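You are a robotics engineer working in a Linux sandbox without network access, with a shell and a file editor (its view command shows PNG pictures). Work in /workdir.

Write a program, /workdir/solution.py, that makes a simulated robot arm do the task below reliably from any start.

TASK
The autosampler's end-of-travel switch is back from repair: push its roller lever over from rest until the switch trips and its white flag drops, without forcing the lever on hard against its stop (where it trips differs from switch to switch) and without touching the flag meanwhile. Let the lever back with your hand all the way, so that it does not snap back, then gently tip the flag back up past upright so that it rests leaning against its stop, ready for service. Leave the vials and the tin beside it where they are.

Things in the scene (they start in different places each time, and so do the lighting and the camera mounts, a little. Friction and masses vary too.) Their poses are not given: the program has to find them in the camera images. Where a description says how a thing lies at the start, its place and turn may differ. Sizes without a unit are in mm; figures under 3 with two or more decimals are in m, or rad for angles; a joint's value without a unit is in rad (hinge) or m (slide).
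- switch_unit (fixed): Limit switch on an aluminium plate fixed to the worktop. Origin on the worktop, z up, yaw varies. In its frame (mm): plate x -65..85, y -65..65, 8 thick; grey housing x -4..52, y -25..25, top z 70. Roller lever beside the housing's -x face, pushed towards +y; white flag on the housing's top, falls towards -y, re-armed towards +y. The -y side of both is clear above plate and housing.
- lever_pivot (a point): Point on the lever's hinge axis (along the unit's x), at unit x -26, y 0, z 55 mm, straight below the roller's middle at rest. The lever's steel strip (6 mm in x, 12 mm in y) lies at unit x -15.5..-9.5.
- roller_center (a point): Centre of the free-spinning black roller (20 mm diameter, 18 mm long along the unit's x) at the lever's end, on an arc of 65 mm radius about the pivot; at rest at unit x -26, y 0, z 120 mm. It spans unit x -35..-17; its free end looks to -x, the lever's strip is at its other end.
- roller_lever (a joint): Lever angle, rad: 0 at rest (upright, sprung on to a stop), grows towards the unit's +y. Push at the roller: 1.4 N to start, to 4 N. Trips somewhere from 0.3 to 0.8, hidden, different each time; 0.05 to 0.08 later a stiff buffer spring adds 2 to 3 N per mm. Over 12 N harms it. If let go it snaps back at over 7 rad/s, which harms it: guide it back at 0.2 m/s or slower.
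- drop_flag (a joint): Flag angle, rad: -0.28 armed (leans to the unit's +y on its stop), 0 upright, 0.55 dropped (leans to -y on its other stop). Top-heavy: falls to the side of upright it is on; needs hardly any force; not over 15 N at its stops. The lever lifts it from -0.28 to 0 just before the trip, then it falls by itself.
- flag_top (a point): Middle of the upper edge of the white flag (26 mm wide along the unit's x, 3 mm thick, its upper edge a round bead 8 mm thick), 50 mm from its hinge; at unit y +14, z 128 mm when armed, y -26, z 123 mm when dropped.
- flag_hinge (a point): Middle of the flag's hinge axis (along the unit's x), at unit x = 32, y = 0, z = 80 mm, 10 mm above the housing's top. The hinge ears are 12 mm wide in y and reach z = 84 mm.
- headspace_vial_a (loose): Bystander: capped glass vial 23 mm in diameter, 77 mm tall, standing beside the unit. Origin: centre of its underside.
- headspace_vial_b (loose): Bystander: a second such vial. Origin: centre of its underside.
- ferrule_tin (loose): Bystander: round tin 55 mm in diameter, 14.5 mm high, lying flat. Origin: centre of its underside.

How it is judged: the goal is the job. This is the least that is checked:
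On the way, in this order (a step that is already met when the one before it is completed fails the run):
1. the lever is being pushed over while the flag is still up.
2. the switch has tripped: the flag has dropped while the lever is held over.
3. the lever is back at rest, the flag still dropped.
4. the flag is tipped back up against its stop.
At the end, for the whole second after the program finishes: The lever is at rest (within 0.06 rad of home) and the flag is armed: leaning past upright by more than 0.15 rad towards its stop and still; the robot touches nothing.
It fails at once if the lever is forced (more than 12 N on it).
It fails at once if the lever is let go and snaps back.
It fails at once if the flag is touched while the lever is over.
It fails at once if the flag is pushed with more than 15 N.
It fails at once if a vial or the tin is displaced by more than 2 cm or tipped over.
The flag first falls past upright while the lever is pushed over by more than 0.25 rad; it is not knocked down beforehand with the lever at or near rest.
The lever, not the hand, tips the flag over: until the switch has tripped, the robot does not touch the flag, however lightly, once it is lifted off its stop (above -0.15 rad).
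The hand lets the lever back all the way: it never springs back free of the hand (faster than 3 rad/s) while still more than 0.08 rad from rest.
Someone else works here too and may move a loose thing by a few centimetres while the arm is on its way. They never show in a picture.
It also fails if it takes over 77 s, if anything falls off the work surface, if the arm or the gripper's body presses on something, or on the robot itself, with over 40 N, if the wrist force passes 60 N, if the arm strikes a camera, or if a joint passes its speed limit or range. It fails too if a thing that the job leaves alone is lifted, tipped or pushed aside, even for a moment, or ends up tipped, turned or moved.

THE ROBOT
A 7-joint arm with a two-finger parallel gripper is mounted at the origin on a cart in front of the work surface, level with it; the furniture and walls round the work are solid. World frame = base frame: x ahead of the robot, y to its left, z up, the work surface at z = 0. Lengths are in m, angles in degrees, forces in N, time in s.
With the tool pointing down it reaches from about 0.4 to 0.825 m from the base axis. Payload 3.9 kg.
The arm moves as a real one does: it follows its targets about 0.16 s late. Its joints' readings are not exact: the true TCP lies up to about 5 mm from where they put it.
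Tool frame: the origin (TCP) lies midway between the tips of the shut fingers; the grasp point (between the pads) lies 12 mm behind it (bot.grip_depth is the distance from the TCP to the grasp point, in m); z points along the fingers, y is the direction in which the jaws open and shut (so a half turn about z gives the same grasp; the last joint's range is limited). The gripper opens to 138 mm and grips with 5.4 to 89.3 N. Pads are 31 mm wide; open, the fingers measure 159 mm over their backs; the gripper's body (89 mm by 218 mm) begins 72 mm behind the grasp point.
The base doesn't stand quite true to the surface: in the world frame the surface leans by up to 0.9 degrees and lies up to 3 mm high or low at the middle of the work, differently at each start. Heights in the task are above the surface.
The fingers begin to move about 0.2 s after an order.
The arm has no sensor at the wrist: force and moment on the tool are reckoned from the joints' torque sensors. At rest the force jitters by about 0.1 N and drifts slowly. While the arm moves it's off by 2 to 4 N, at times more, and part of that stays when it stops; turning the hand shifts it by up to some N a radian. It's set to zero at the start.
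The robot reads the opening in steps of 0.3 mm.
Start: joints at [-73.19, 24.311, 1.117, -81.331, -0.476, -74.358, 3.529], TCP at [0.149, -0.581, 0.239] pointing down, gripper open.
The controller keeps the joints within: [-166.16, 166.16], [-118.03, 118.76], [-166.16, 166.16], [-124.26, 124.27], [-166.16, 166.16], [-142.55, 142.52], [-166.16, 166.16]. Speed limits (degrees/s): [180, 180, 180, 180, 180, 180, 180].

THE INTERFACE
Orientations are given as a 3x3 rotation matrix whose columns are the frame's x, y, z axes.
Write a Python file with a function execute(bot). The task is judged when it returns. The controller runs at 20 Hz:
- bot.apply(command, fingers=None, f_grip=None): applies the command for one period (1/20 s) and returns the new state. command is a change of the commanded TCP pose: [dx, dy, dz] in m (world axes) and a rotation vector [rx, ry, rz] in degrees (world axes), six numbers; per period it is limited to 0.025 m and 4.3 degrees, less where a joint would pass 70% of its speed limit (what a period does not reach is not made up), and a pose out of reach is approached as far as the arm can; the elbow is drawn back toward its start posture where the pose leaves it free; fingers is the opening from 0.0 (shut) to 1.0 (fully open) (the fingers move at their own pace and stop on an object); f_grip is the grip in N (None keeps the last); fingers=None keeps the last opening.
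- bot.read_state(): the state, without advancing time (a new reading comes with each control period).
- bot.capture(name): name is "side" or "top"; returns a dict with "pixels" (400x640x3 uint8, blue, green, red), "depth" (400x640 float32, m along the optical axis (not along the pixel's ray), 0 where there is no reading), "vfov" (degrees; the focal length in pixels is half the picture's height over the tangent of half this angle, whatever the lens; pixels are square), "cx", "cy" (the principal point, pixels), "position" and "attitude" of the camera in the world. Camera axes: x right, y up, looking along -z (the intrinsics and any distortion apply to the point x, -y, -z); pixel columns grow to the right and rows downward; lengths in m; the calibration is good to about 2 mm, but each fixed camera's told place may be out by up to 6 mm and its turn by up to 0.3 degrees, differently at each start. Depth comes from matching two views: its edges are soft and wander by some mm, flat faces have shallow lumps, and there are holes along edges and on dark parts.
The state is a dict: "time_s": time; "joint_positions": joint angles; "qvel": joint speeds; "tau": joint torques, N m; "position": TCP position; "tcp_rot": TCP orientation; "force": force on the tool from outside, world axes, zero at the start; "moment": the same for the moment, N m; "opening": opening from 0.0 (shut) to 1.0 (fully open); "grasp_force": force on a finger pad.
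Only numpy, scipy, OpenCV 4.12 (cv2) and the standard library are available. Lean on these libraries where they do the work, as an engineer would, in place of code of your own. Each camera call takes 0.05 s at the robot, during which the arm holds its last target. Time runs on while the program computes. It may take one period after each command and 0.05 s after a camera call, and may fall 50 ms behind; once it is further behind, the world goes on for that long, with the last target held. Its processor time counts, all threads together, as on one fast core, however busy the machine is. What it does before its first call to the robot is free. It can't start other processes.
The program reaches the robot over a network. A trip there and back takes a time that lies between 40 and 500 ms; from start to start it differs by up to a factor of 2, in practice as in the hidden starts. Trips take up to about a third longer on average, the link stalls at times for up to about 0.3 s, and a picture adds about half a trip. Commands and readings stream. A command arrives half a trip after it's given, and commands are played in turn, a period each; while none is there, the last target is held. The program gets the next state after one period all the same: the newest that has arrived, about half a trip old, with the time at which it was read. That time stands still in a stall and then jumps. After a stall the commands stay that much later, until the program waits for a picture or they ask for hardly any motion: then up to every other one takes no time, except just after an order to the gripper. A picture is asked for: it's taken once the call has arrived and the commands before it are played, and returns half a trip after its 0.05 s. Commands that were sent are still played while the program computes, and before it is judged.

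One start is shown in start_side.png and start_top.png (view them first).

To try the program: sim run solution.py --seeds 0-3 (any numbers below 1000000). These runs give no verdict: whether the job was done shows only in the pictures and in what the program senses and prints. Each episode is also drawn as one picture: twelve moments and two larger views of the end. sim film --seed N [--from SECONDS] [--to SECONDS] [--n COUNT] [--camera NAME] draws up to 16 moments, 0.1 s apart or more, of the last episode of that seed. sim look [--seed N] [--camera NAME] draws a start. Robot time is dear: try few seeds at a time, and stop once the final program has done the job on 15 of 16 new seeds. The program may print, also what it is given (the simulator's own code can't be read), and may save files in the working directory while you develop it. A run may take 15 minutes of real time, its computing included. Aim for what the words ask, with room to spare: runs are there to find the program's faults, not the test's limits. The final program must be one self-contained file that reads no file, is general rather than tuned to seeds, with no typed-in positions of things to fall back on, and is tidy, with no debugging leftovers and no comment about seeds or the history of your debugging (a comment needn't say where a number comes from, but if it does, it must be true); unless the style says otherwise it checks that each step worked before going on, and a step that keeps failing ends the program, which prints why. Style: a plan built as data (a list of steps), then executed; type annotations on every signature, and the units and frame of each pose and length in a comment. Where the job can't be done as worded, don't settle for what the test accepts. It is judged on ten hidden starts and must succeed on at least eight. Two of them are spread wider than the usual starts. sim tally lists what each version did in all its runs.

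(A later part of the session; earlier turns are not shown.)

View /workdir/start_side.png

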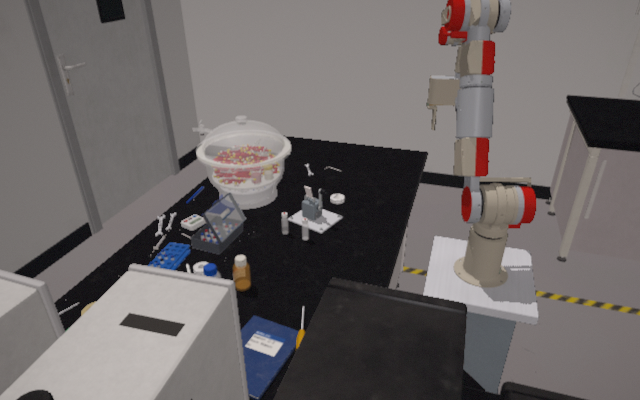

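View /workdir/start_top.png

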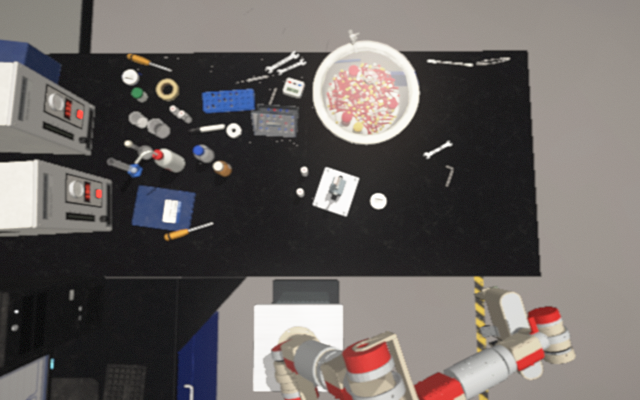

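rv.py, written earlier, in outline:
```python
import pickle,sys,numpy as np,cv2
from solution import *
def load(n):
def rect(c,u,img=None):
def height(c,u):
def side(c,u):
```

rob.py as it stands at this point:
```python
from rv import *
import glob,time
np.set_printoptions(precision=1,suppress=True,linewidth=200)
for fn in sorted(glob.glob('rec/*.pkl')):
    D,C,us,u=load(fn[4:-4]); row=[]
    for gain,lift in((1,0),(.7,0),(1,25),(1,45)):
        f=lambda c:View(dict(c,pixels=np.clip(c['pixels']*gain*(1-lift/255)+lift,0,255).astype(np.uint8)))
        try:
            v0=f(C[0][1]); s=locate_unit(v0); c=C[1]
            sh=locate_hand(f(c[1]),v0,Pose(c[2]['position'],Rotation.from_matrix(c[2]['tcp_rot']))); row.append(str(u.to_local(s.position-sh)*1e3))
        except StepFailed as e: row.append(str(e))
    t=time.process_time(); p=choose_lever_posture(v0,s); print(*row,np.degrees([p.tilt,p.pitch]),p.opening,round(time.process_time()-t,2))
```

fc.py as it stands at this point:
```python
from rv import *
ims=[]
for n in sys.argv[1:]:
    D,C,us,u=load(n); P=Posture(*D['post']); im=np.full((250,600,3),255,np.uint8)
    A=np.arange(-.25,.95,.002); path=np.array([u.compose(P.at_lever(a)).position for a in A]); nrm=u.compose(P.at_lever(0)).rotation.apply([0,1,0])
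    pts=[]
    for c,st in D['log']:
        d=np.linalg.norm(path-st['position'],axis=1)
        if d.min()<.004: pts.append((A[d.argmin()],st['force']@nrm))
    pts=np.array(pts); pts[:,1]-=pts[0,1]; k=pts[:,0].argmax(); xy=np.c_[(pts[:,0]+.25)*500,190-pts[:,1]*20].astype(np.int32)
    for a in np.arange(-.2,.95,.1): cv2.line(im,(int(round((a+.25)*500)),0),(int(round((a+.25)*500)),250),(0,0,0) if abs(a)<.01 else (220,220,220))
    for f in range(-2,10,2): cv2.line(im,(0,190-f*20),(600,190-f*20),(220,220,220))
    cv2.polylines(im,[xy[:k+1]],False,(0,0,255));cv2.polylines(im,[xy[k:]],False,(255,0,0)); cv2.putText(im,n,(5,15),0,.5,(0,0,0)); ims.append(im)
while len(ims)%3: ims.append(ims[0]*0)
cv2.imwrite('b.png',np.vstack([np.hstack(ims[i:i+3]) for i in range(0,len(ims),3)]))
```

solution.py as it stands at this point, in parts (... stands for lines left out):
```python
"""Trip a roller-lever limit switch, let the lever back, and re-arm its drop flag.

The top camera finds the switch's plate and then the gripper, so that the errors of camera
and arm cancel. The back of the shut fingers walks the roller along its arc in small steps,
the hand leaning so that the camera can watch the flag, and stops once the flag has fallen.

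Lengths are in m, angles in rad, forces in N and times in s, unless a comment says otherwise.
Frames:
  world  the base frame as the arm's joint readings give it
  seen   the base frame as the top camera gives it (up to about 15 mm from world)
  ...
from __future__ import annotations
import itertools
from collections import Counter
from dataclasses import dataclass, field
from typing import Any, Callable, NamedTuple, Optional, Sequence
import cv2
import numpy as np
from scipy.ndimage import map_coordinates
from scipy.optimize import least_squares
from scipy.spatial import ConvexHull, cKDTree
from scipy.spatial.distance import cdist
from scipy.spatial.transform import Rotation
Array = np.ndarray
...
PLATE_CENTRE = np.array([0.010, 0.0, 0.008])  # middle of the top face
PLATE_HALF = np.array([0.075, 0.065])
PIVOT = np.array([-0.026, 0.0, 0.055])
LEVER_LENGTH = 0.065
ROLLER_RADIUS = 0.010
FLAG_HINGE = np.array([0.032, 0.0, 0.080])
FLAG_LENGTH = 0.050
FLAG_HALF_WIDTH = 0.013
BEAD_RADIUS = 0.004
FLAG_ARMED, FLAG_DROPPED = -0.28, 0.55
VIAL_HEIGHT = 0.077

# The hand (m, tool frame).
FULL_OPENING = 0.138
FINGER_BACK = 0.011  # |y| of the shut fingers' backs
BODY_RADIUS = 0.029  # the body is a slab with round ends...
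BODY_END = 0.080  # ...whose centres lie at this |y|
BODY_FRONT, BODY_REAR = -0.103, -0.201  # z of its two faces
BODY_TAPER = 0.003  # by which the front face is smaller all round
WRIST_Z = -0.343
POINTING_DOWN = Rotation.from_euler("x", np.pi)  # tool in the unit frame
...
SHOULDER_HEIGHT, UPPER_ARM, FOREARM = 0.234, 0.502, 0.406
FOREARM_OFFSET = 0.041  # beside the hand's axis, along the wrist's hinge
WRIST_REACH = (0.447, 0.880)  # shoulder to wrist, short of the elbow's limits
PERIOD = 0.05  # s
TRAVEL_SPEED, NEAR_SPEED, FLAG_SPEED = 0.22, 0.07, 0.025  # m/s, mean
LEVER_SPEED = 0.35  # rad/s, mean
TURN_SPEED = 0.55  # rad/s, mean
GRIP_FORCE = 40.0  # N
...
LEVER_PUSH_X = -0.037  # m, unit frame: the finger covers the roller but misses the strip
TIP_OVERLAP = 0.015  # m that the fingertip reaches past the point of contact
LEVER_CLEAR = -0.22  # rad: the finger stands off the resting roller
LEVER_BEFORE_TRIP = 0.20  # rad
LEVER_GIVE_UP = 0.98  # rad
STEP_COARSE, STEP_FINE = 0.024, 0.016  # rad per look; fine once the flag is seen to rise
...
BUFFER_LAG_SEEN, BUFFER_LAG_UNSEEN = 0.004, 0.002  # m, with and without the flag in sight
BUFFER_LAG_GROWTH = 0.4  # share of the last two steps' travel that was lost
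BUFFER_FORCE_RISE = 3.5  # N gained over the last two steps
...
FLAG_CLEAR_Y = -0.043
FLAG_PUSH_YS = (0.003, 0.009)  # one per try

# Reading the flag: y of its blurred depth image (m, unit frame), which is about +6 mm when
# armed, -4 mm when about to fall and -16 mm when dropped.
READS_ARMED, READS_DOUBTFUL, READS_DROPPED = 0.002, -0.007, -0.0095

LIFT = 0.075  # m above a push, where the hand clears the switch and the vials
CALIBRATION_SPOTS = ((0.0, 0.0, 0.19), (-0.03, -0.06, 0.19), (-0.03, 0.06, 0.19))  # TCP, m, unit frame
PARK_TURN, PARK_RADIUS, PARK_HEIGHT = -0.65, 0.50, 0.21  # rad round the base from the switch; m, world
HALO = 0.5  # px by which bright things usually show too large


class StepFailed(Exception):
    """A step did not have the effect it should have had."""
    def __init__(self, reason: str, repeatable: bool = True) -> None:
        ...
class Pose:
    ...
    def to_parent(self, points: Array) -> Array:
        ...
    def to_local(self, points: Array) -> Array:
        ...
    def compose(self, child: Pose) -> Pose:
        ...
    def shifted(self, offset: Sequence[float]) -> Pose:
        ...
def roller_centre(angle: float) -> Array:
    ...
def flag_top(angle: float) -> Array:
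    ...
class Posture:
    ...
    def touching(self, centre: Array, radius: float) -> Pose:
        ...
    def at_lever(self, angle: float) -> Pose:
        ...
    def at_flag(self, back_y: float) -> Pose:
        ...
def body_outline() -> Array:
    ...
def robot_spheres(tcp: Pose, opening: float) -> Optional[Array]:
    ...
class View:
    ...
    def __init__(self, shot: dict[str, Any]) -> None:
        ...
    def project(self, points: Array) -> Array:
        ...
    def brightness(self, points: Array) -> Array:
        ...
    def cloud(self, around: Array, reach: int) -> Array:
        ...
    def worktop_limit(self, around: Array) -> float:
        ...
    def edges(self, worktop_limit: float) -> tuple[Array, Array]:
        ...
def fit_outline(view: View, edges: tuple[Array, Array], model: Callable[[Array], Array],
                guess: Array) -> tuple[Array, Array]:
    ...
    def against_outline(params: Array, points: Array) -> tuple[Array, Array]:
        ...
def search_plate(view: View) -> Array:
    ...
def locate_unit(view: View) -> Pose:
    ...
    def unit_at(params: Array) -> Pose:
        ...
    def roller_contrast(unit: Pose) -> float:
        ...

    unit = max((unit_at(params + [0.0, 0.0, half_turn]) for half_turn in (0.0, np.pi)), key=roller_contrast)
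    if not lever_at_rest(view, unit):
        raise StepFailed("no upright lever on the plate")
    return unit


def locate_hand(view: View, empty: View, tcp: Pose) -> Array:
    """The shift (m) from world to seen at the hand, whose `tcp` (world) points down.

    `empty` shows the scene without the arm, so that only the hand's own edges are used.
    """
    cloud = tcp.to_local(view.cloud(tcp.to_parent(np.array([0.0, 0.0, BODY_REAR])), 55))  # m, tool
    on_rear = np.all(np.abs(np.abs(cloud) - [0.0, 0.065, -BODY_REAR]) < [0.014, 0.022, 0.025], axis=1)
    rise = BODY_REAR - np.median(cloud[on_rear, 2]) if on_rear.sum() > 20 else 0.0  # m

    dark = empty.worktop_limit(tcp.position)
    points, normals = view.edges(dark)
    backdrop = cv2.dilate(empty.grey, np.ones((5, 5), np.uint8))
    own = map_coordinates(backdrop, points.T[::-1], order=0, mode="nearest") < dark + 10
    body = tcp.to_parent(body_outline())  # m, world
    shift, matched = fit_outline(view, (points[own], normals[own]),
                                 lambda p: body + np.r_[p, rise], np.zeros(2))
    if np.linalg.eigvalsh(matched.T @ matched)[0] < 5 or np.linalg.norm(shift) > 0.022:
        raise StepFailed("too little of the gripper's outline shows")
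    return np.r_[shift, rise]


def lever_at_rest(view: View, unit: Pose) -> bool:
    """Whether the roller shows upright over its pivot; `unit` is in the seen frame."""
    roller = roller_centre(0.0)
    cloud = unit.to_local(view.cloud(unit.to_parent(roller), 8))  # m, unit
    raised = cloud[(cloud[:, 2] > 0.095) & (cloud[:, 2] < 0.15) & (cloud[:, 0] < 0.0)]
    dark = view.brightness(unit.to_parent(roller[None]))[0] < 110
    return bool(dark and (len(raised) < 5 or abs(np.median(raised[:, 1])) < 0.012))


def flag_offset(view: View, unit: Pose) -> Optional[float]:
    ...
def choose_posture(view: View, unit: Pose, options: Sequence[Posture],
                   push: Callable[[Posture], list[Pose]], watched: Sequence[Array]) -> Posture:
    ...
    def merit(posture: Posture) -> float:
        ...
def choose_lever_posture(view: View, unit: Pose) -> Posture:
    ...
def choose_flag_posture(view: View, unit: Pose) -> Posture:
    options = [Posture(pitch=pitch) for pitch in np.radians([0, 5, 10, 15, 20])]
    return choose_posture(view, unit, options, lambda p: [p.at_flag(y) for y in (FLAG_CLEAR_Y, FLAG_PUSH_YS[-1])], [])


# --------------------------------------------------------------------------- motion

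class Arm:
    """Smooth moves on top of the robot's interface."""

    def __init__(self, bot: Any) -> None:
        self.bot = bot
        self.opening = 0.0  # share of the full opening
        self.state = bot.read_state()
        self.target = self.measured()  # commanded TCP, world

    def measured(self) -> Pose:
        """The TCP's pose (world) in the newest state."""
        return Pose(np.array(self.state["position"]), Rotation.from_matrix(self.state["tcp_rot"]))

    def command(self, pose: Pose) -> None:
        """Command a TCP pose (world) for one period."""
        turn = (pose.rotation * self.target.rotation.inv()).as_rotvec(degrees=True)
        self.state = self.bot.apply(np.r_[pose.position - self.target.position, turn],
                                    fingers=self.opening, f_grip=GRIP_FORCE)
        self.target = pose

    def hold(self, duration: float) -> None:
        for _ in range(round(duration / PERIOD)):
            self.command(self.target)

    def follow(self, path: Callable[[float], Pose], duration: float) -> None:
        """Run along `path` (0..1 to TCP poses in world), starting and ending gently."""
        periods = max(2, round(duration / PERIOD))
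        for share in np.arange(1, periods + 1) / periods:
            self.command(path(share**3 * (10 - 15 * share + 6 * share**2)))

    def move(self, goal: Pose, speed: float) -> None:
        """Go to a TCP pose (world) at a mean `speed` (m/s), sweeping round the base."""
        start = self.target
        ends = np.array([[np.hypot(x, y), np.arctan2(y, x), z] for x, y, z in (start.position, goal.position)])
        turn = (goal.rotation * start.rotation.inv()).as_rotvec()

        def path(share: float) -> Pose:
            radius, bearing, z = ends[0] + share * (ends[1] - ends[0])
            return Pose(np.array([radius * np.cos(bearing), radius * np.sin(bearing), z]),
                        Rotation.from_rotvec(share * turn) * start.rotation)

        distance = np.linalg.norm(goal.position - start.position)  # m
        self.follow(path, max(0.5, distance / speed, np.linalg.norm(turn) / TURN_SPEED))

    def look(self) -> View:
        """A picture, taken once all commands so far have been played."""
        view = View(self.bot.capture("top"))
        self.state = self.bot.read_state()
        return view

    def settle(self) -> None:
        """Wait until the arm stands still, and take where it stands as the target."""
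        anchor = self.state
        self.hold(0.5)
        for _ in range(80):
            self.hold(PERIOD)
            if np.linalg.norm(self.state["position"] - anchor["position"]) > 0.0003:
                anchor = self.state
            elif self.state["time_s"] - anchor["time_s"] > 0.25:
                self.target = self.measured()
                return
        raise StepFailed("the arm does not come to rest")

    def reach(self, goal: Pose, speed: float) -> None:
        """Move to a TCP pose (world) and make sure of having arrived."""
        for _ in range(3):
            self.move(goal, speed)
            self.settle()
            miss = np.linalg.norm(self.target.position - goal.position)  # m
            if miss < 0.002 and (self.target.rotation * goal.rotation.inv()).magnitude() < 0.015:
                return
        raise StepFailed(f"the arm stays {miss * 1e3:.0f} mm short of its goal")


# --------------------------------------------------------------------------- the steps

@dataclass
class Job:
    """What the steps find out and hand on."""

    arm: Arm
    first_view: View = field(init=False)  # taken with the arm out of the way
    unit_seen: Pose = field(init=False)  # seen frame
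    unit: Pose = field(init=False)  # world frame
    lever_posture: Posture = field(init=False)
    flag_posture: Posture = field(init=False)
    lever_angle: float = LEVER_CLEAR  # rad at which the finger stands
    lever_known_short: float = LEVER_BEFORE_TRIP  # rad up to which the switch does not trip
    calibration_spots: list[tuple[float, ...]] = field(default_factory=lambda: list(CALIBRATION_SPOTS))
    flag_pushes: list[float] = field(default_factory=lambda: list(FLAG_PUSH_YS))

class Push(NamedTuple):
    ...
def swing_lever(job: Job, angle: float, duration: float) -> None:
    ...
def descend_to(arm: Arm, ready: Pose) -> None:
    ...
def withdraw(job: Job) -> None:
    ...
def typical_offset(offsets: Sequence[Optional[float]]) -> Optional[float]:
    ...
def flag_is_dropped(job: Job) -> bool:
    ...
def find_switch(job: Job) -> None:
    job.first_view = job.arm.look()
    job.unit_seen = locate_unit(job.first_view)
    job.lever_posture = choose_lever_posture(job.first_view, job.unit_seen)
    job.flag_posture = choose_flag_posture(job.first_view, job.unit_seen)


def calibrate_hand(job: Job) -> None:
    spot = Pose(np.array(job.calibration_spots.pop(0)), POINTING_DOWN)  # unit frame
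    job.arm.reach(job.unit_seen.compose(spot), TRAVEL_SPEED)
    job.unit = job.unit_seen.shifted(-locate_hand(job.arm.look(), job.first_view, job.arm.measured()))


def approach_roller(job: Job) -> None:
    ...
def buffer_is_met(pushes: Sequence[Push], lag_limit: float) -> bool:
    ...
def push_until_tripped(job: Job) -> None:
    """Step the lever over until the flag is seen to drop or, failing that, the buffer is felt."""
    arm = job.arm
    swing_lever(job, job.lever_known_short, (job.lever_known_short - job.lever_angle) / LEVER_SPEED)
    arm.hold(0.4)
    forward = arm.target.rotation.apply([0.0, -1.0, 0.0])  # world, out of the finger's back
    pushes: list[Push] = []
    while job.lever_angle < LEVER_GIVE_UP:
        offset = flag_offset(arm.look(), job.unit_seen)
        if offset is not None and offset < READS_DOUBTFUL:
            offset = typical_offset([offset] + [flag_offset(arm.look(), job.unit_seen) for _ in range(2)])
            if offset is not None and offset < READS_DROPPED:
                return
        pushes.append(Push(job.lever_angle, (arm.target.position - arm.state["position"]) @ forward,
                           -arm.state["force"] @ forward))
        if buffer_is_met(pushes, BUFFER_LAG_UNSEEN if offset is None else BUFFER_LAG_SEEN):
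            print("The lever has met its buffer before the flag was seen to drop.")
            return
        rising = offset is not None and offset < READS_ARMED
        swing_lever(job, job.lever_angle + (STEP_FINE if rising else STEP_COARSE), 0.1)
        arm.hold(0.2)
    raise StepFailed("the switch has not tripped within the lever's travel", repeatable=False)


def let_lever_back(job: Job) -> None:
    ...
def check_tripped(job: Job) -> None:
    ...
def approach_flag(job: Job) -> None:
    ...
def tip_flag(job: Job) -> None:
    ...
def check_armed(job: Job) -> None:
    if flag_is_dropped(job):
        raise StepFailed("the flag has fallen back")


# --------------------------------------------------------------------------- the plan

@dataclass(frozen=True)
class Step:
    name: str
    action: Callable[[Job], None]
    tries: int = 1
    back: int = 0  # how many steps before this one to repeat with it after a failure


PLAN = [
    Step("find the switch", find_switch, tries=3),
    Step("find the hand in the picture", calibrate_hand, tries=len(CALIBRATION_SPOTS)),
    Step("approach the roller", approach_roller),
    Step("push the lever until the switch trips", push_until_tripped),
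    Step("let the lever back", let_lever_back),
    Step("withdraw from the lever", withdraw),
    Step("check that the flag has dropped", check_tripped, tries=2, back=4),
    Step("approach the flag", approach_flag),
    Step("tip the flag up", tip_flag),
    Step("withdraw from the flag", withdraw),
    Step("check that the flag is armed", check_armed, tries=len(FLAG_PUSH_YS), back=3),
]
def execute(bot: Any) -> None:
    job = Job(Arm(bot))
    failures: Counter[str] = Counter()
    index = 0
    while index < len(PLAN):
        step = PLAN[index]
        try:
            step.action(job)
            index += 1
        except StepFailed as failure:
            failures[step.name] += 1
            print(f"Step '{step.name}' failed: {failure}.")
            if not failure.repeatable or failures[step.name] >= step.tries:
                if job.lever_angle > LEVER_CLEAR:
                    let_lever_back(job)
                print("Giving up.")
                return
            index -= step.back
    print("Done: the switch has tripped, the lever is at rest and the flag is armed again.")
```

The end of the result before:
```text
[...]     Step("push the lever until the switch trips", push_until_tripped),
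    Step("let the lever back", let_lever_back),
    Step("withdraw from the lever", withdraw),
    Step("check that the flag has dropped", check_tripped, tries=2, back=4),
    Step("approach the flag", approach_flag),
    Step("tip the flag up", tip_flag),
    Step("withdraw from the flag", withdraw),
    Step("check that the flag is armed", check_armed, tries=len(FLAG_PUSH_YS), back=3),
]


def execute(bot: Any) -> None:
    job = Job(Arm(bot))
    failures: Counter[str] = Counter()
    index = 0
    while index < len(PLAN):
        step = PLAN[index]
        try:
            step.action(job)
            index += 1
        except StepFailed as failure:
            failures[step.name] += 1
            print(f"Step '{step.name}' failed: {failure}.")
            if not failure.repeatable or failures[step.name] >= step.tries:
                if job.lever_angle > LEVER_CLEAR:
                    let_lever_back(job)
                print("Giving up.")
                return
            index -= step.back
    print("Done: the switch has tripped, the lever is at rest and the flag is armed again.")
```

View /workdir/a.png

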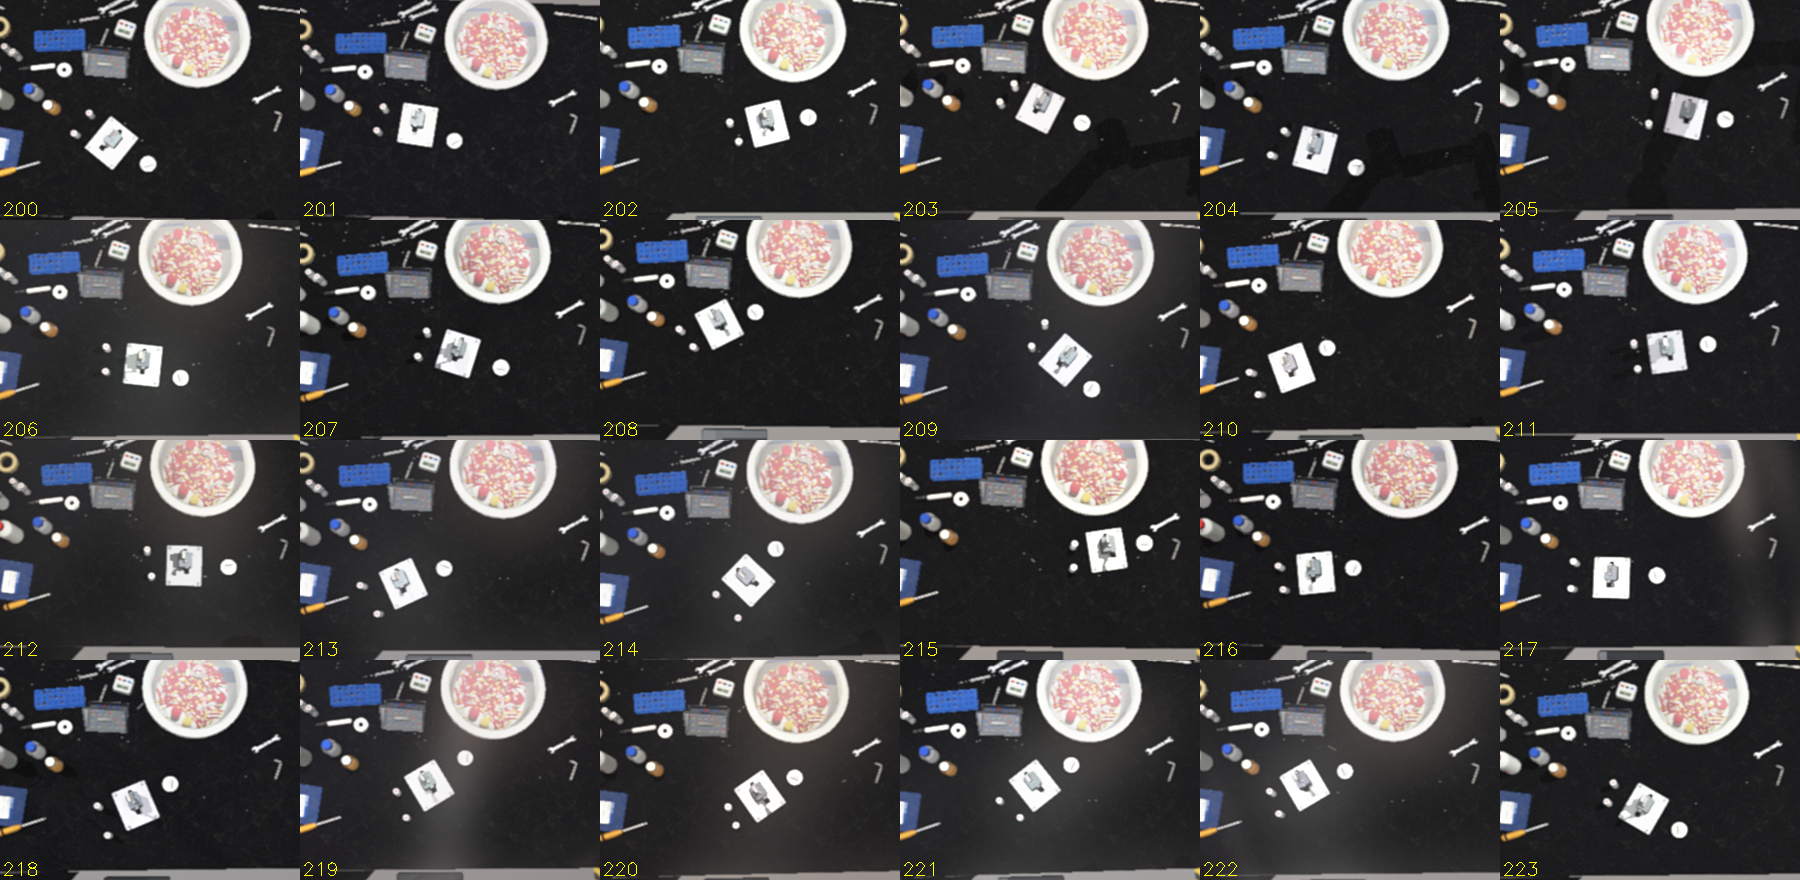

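```bash
cd /workdir; cat > ev3.py <<'E'
from rv import *
import solution,glob
np.set_printoptions(precision=1,suppress=True,linewidth=200)
ims=[]; fo=solution.fit_outline; keep={}
def spy(v,e,m,g): keep['e']=e; return fo(v,e,m,g)
solution.fit_outline=spy
for fn in sorted(glob.glob('rec/*.pkl'))[:12]:
    D,C,us,u=load(fn[4:-4]); v0=View(C[0][1]); c=C[1]; v=View(c[1]); tcp=Pose(c[2]['position'],Rotation.from_matrix(c[2]['tcp_rot']))
    sh=locate_hand(v,v0,tcp)
    B=v.project(tcp.to_parent(body_outline())+sh); o=B.mean(0).astype(int)-55; T=lambda p:((p-o+.5)*5.5-.5).round().astype(np.int32)
    im=cv2.resize(c[1]['pixels'][o[1]:o[1]+110,o[0]:o[0]+110],None,fx=5.5,fy=5.5,interpolation=cv2.INTER_CUBIC)
    cv2.polylines(im,[cv2.convexHull(T(B))],True,(0,0,255))
    for p in T(keep['e'][0]): cv2.circle(im,tuple(map(int,p)),1,(0,255,0),-1)
    cv2.putText(im,fn,(5,15),0,.5,(0,255,255)); ims.append(im)
while len(ims)%3: ims.append(ims[0]*0)
cv2.imwrite('a.png',np.vstack([np.hstack(ims[i:i+3]) for i in range(0,len(ims),3)]))
E
python3 ev3.py
```

View /workdir/a.png

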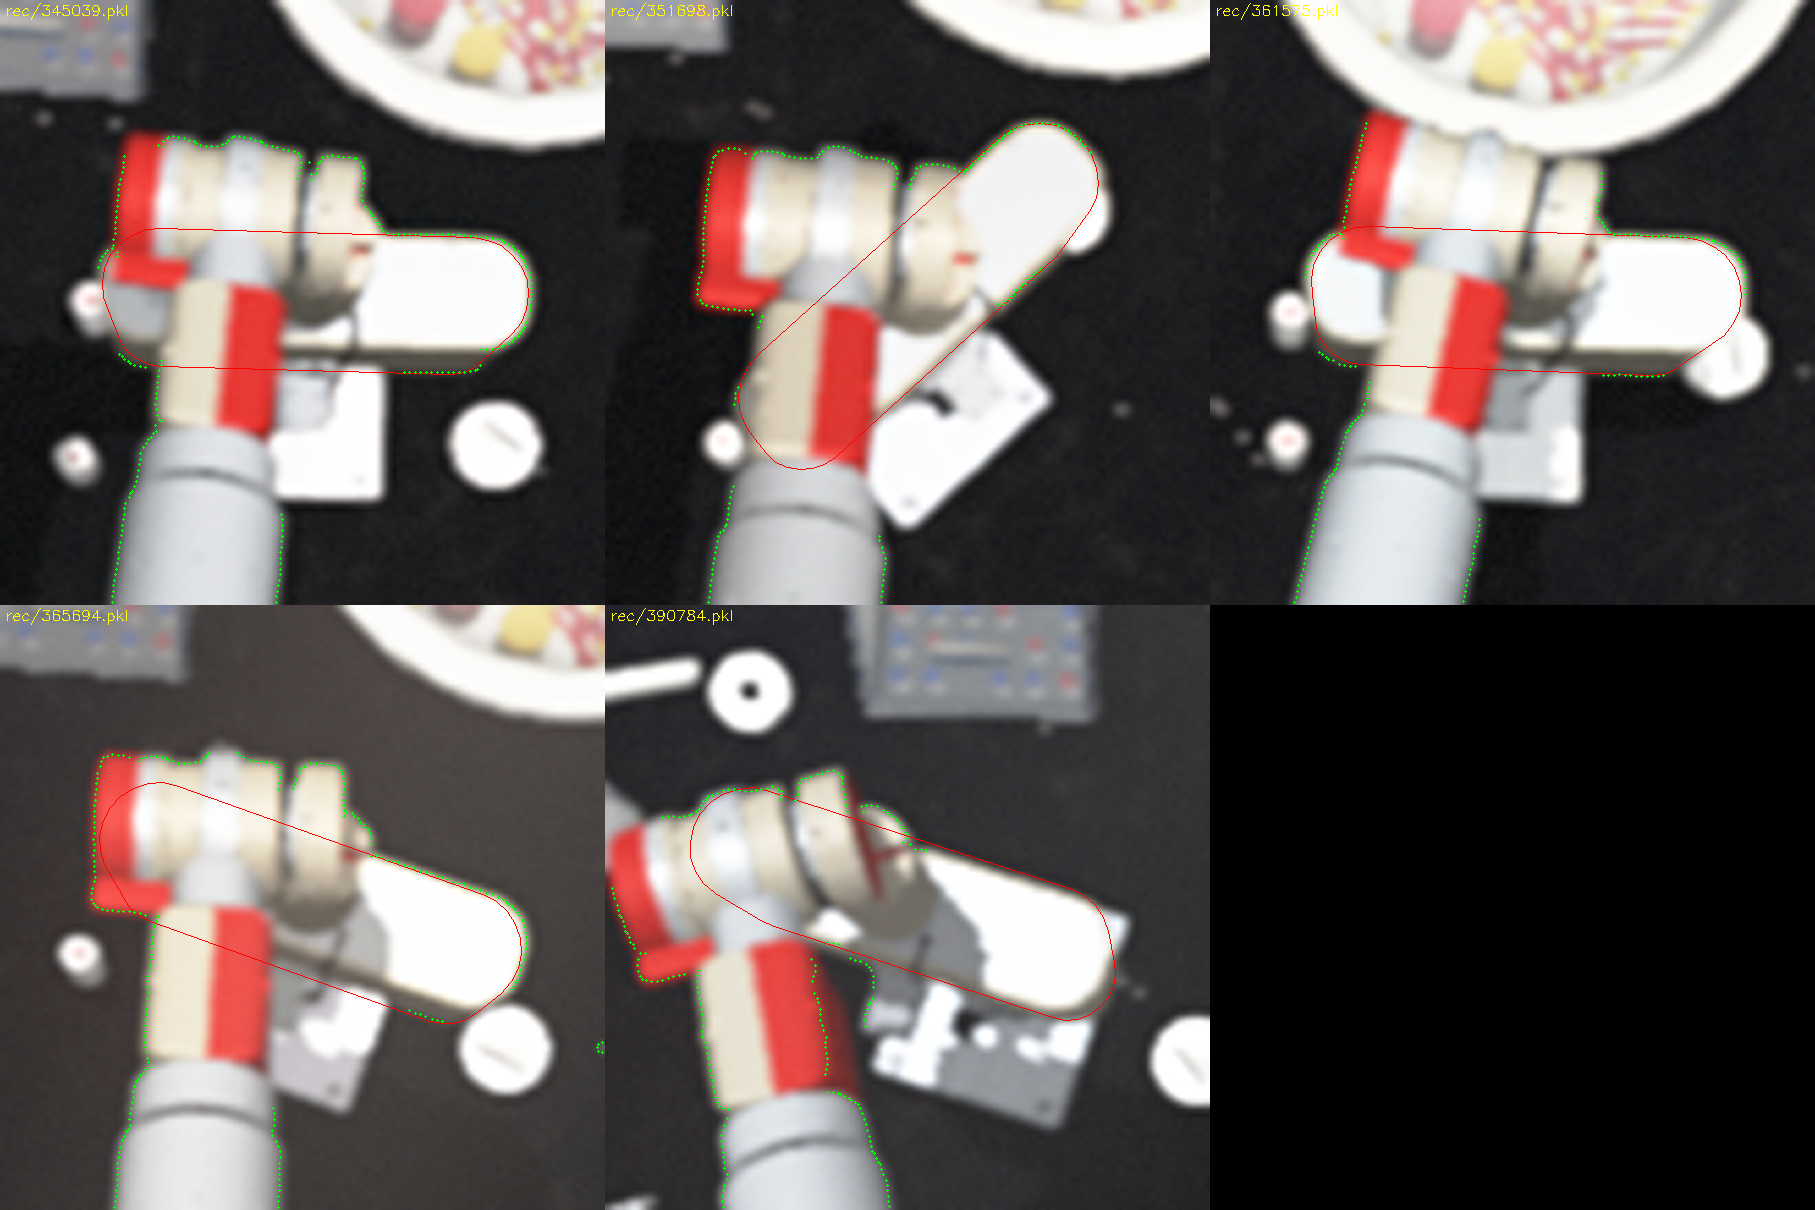

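```bash
cd /workdir; python3 - <<'E'
s=open('solution.py').read()
def rep(a,b):
    global s
    assert s.count(a)==1,a
    s=s.replace(a,b)
i=s.index("def locate_hand"); j=s.index("def lever_at_rest")
s=s[:i]+'''def calibration_poses(empty: View, unit: Pose) -> list[Pose]:
    """TCP poses (seen frame) above the unit, best first, that show the hand against bare worktop."""
    bare = (empty.grey < empty.worktop_limit(unit.position)).astype(np.uint8)
    margin = np.minimum(cv2.distanceTransform(bare, cv2.DIST_L2, 3), 8)  # px to anything bright
    outline = body_outline()
    free_end = outline[outline[:, 1] > 0]  # m, tool; the wrist covers the other end
    free_end = np.r_[free_end, free_end - [0.0, 0.025, 0.0]]

    def merit(tcp: Pose) -> float:
        pixels = empty.project(tcp.to_parent(free_end))
        away = np.linalg.norm(unit.to_local(tcp.position)[:2])  # m
        return map_coordinates(margin, pixels.T[::-1], order=0).mean() - 15 * away

    offsets = np.linspace(-0.12, 0.12, 7)  # m, unit frame
    poses = [unit.compose(Pose(np.array([x, y, CALIBRATION_HEIGHT]), POINTING_DOWN))
             for x, y in itertools.product(offsets, offsets)]
    farthest = np.hypot(*unit.position[:2]) + 0.02  # m; tall things stand behind the switch
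    return sorted((pose for pose in poses
                   if np.hypot(*pose.position[:2]) < farthest and robot_spheres(pose, 0.0) is not None),
                  key=merit, reverse=True)


def locate_hand(view: View, empty: View, tcp: Pose) -> Array:
    """The shift (m) from world to seen at the hand, whose `tcp` (world) points down.

    `empty` shows the scene without the arm, so that only the hand's own edges are used.
    """
    rear = tcp.to_parent(np.array([0.0, 0.0, BODY_REAR]))  # m, world
    cloud = tcp.to_local(view.cloud(rear, 55))  # m, tool
    on_rear = np.all(np.abs(np.abs(cloud) - [0.0, 0.065, -BODY_REAR]) < [0.014, 0.022, 0.025], axis=1)
    if on_rear.sum() < 20:
        raise StepFailed("the gripper's body is not in the depth picture")
    rise = BODY_REAR - np.median(cloud[on_rear, 2])  # m

    dark = empty.worktop_limit(tcp.position)
    points, normals = view.edges(dark)
    backdrop = cv2.dilate(empty.grey, np.ones((5, 5), np.uint8))
    nearest = cv2.erode(np.where(view.depth > 0, view.depth, np.inf).astype(np.float32), np.ones((11, 11), np.uint8))
    backdrop, nearest = (map_coordinates(image, points.T[::-1], order=0, mode="nearest") for image in (backdrop, nearest))
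    rear_depth = -view.camera.to_local(rear)[2]  # m
    own = (backdrop < dark + 10) & (nearest > rear_depth - 0.05) & (nearest < rear_depth + 0.15)
    body = tcp.to_parent(body_outline())  # m, world
    shift, matched = fit_outline(view, (points[own], normals[own]), lambda p: body + np.r_[p, rise], np.zeros(2))
    if np.linalg.eigvalsh(matched.T @ matched)[0] < 8 or np.linalg.norm(shift) > 0.022:
        raise StepFailed("too little of the gripper's outline shows")
    return np.r_[shift, rise]


'''+s[j:]
rep("CALIBRATION_SPOTS = ((0.0, 0.0, 0.19), (-0.03, -0.06, 0.19), (-0.03, 0.06, 0.19))  # TCP, m, unit frame","CALIBRATION_HEIGHT = 0.19  # m, TCP in the unit frame")
rep("    calibration_spots: list[tuple[float, ...]] = field(default_factory=lambda: list(CALIBRATION_SPOTS))\n","")
rep("    flag_posture: Posture = field(init=False)\n","    flag_posture: Posture = field(init=False)\n    calibration_poses: list[Pose] = field(init=False)  # TCP, seen frame; those not yet tried\n")
rep("list(FLAG_PUSH_YS))\n","list(FLAG_PUSH_YS))  # m, unit frame; not yet tried\n")
rep('''    spot = Pose(np.array(job.calibration_spots.pop(0)), POINTING_DOWN)  # unit frame
    job.arm.reach(job.unit_seen.compose(spot), TRAVEL_SPEED)
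''','''    job.arm.reach(job.calibration_poses.pop(0), TRAVEL_SPEED)
''')
rep("choose_flag_posture(job.first_view, job.unit_seen)\n","choose_flag_posture(job.first_view, job.unit_seen)\n    job.calibration_poses = calibration_poses(job.first_view, job.unit_seen)\n")
rep("tries=len(CALIBRATION_SPOTS)","tries=3")
rep("BEAD_RADIUS = 0.004\n","")
rep("The back of the shut fingers walks","The back of a finger walks")
rep('''    print("Done: the switch has tripped, the lever is at rest and the flag is armed again.")''','''    print("Done: the switch has tripped, the lever is at rest and the flag is armed again.")''')
rep('''            if offset is not None and offset < READS_DROPPED:
                return
''','''            if offset is not None and offset < READS_DROPPED:
                print(f"The flag has dropped with the lever at about {job.lever_angle:.2f} rad.")
                return
''')
open('solution.py','w').write(s)
E
python3 rob.py; cat solution.py wrap.txt > dev.py; mkdir -p old; mv rec/* old/; sim run dev.py --seeds 102,214,215,219,210; python3 ev3.py; python3 fc.py $(ls rec | sed 's/.pkl//')
```

View /workdir/a.png

View /workdir/b.png

```text
[-0.5  1.7 -0. ] [-0.5  1.6  0. ] [-0.5  1.7 -0. ] [-0.5  1.7 -0. ] [22. 15.] 0.0 0.14
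[ 0.   0.6 -0. ] [0.  0.5 0. ] [ 0.   0.5 -0. ] [ 0.   0.5 -0. ] [16. 25.] 1.0 0.17
[-0.3 -0.  -0. ] [-0.3 -0.   0. ] [-0.3 -0.  -0. ] [-0.3 -0.1 -0. ] [22. 15.] 0.0 0.21
[ 5.4  5.6 -0. ] [ 4.8  6.2 -0. ] [ 4.9  6.1 -0. ] [ 4.8  6.1 -0. ] [22. 15.] 0.0 0.1
too little of the gripper's outline shows too little of the gripper's outline shows too little of the gripper's outline shows too little of the gripper's outline shows [22. 10.] 0.0 0.1
seed 102: ran (43.47 s, 0.23 s of it while the program computed)
  peaks (forces smoothed over 0.04 s; joint_speed as a share of its limit): {'wrist_N': 5.86, 'joint_speed': 0.45}
  printed:
    r 0.583 az 8 yaw -20 posture [22. 10.] 0.0 flag pitch 0.00
    hand [5.  2.8 2.8]
    The flag has dropped with the lever at about 0.43 rad.
    13.4 push the lever a=0.432 lag=0.1 2 1 3 2 0 -2 -4 -0 -3 -19 -18 -17 hidden 0
    29.8 check that the a=-0.220 lag=0.9 -22 -20 -20 hidden 0
    40.9 check that the a=-0.220 lag=1.0 3 6 4 hidden 0
    Done: the switch has tripped, the lever is at rest and the flag is armed again.
    rec 390784
seed 214: ran (44.56 s, 0.3 s of it while the program computed)
  peaks (forces smoothed over 0.04 s; joint_speed as a share of its limit): {'wrist_N': 5.23, 'joint_speed': 0.34}
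  printed:
    r 0.528 az -7 yaw 45 posture [ 0. 25.] 0.0 flag pitch 0.00
    hand [-0.7 -1.9  1.2]
    The flag has dropped with the lever at about 0.55 rad.
    13.4 push the lever a=0.552 lag=0.1 13 12 10 7 6 7 6 3 -4 -14 -16 -13 hidden 0
    30.9 check that the a=-0.220 lag=0.3 -14 -12 -15 hidden 0
    42.3 check that the a=-0.220 lag=0.7 13 11 13 hidden 0
    Done: the switch has tripped, the lever is at rest and the flag is armed again.
    rec 358644
seed 215: ran (48.5 s, 0.32 s of it while the program computed)
  peaks (forces smoothed over 0.04 s; joint_speed as a share of its limit): {'wrist_N': 5.04, 'joint_speed': 0.46}
  printed:
    r 0.670 az -27 yaw 9 posture [22. 15.] 0.0 flag pitch 0.00
    hand [-0.2  5.1  1.6]
    The flag has dropped with the lever at about 0.55 rad.
    13.8 push the lever a=0.552 lag=0.2 1 2 3 0 3 -4 -2 -3 -4 -18 -18 -18 hidden 0
    32.7 check that the a=-0.220 lag=2.0 -19 -21 -21 hidden 0
    46.3 check that the a=-0.220 lag=0.7 8 9 11 hidden 0
    Done: the switch has tripped, the lever is at rest and the flag is armed again.
    rec 393087
seed 219: ran (55.25 s, 0.24 s of it while the program computed)
  peaks (forces smoothed over 0.04 s; joint_speed as a share of its limit): {'wrist_N': 5.32, 'joint_speed': 0.35}
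  printed:
    r 0.553 az -1 yaw 31 posture [16. 10.] 0.0 flag pitch 0.00
    hand [0.3 4.4 0.1]
    The flag has dropped with the lever at about 0.62 rad.
    14.1 push the lever a=0.616 lag=0.1 2 2 0 0 -1 2 -4 -5 -7 -17 -19 -17 hidden 0
    39.5 check that the a=-0.220 lag=0.7 -20 -18 -18 hidden 0
    52.4 check that the a=-0.220 lag=0.1 4 5 2 hidden 0
    Done: the switch has tripped, the lever is at rest and the flag is armed again.
    rec 391137
seed 210: ran (53.51 s, 0.18 s of it while the program computed)
  peaks (forces smoothed over 0.04 s; joint_speed as a share of its limit): {'wrist_N': 4.66, 'joint_speed': 0.58}
  printed:
    r 0.484 az 13 yaw 20 posture [22.  5.] 0.0 flag pitch 0.00
    hand [ -0.3 -10.   -1.8]
    The flag has dropped with the lever at about 0.77 rad.
    13.6 push the lever a=0.768 lag=0.2 9 6 4 3 5 6 5 3 -1 -13 -16 -16 hidden 0
    38.6 check that the a=-0.220 lag=1.8 -15 -14 -16 hidden 0
    51.1 check that the a=-0.220 lag=0.6 7 11 8 hidden 0
    Done: the switch has tripped, the lever is at rest and the flag is armed again.
    rec 360321
seed 102 drawn, picture: /workdir/pics/film_28_102.png
seed 210 drawn, picture: /workdir/pics/film_28_210.png
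seed 214 drawn, picture: /workdir/pics/film_28_214.png
seed 215 drawn, picture: /workdir/pics/film_28_215.png
seed 219 drawn, picture: /workdir/pics/film_28_219.png
5 run
```

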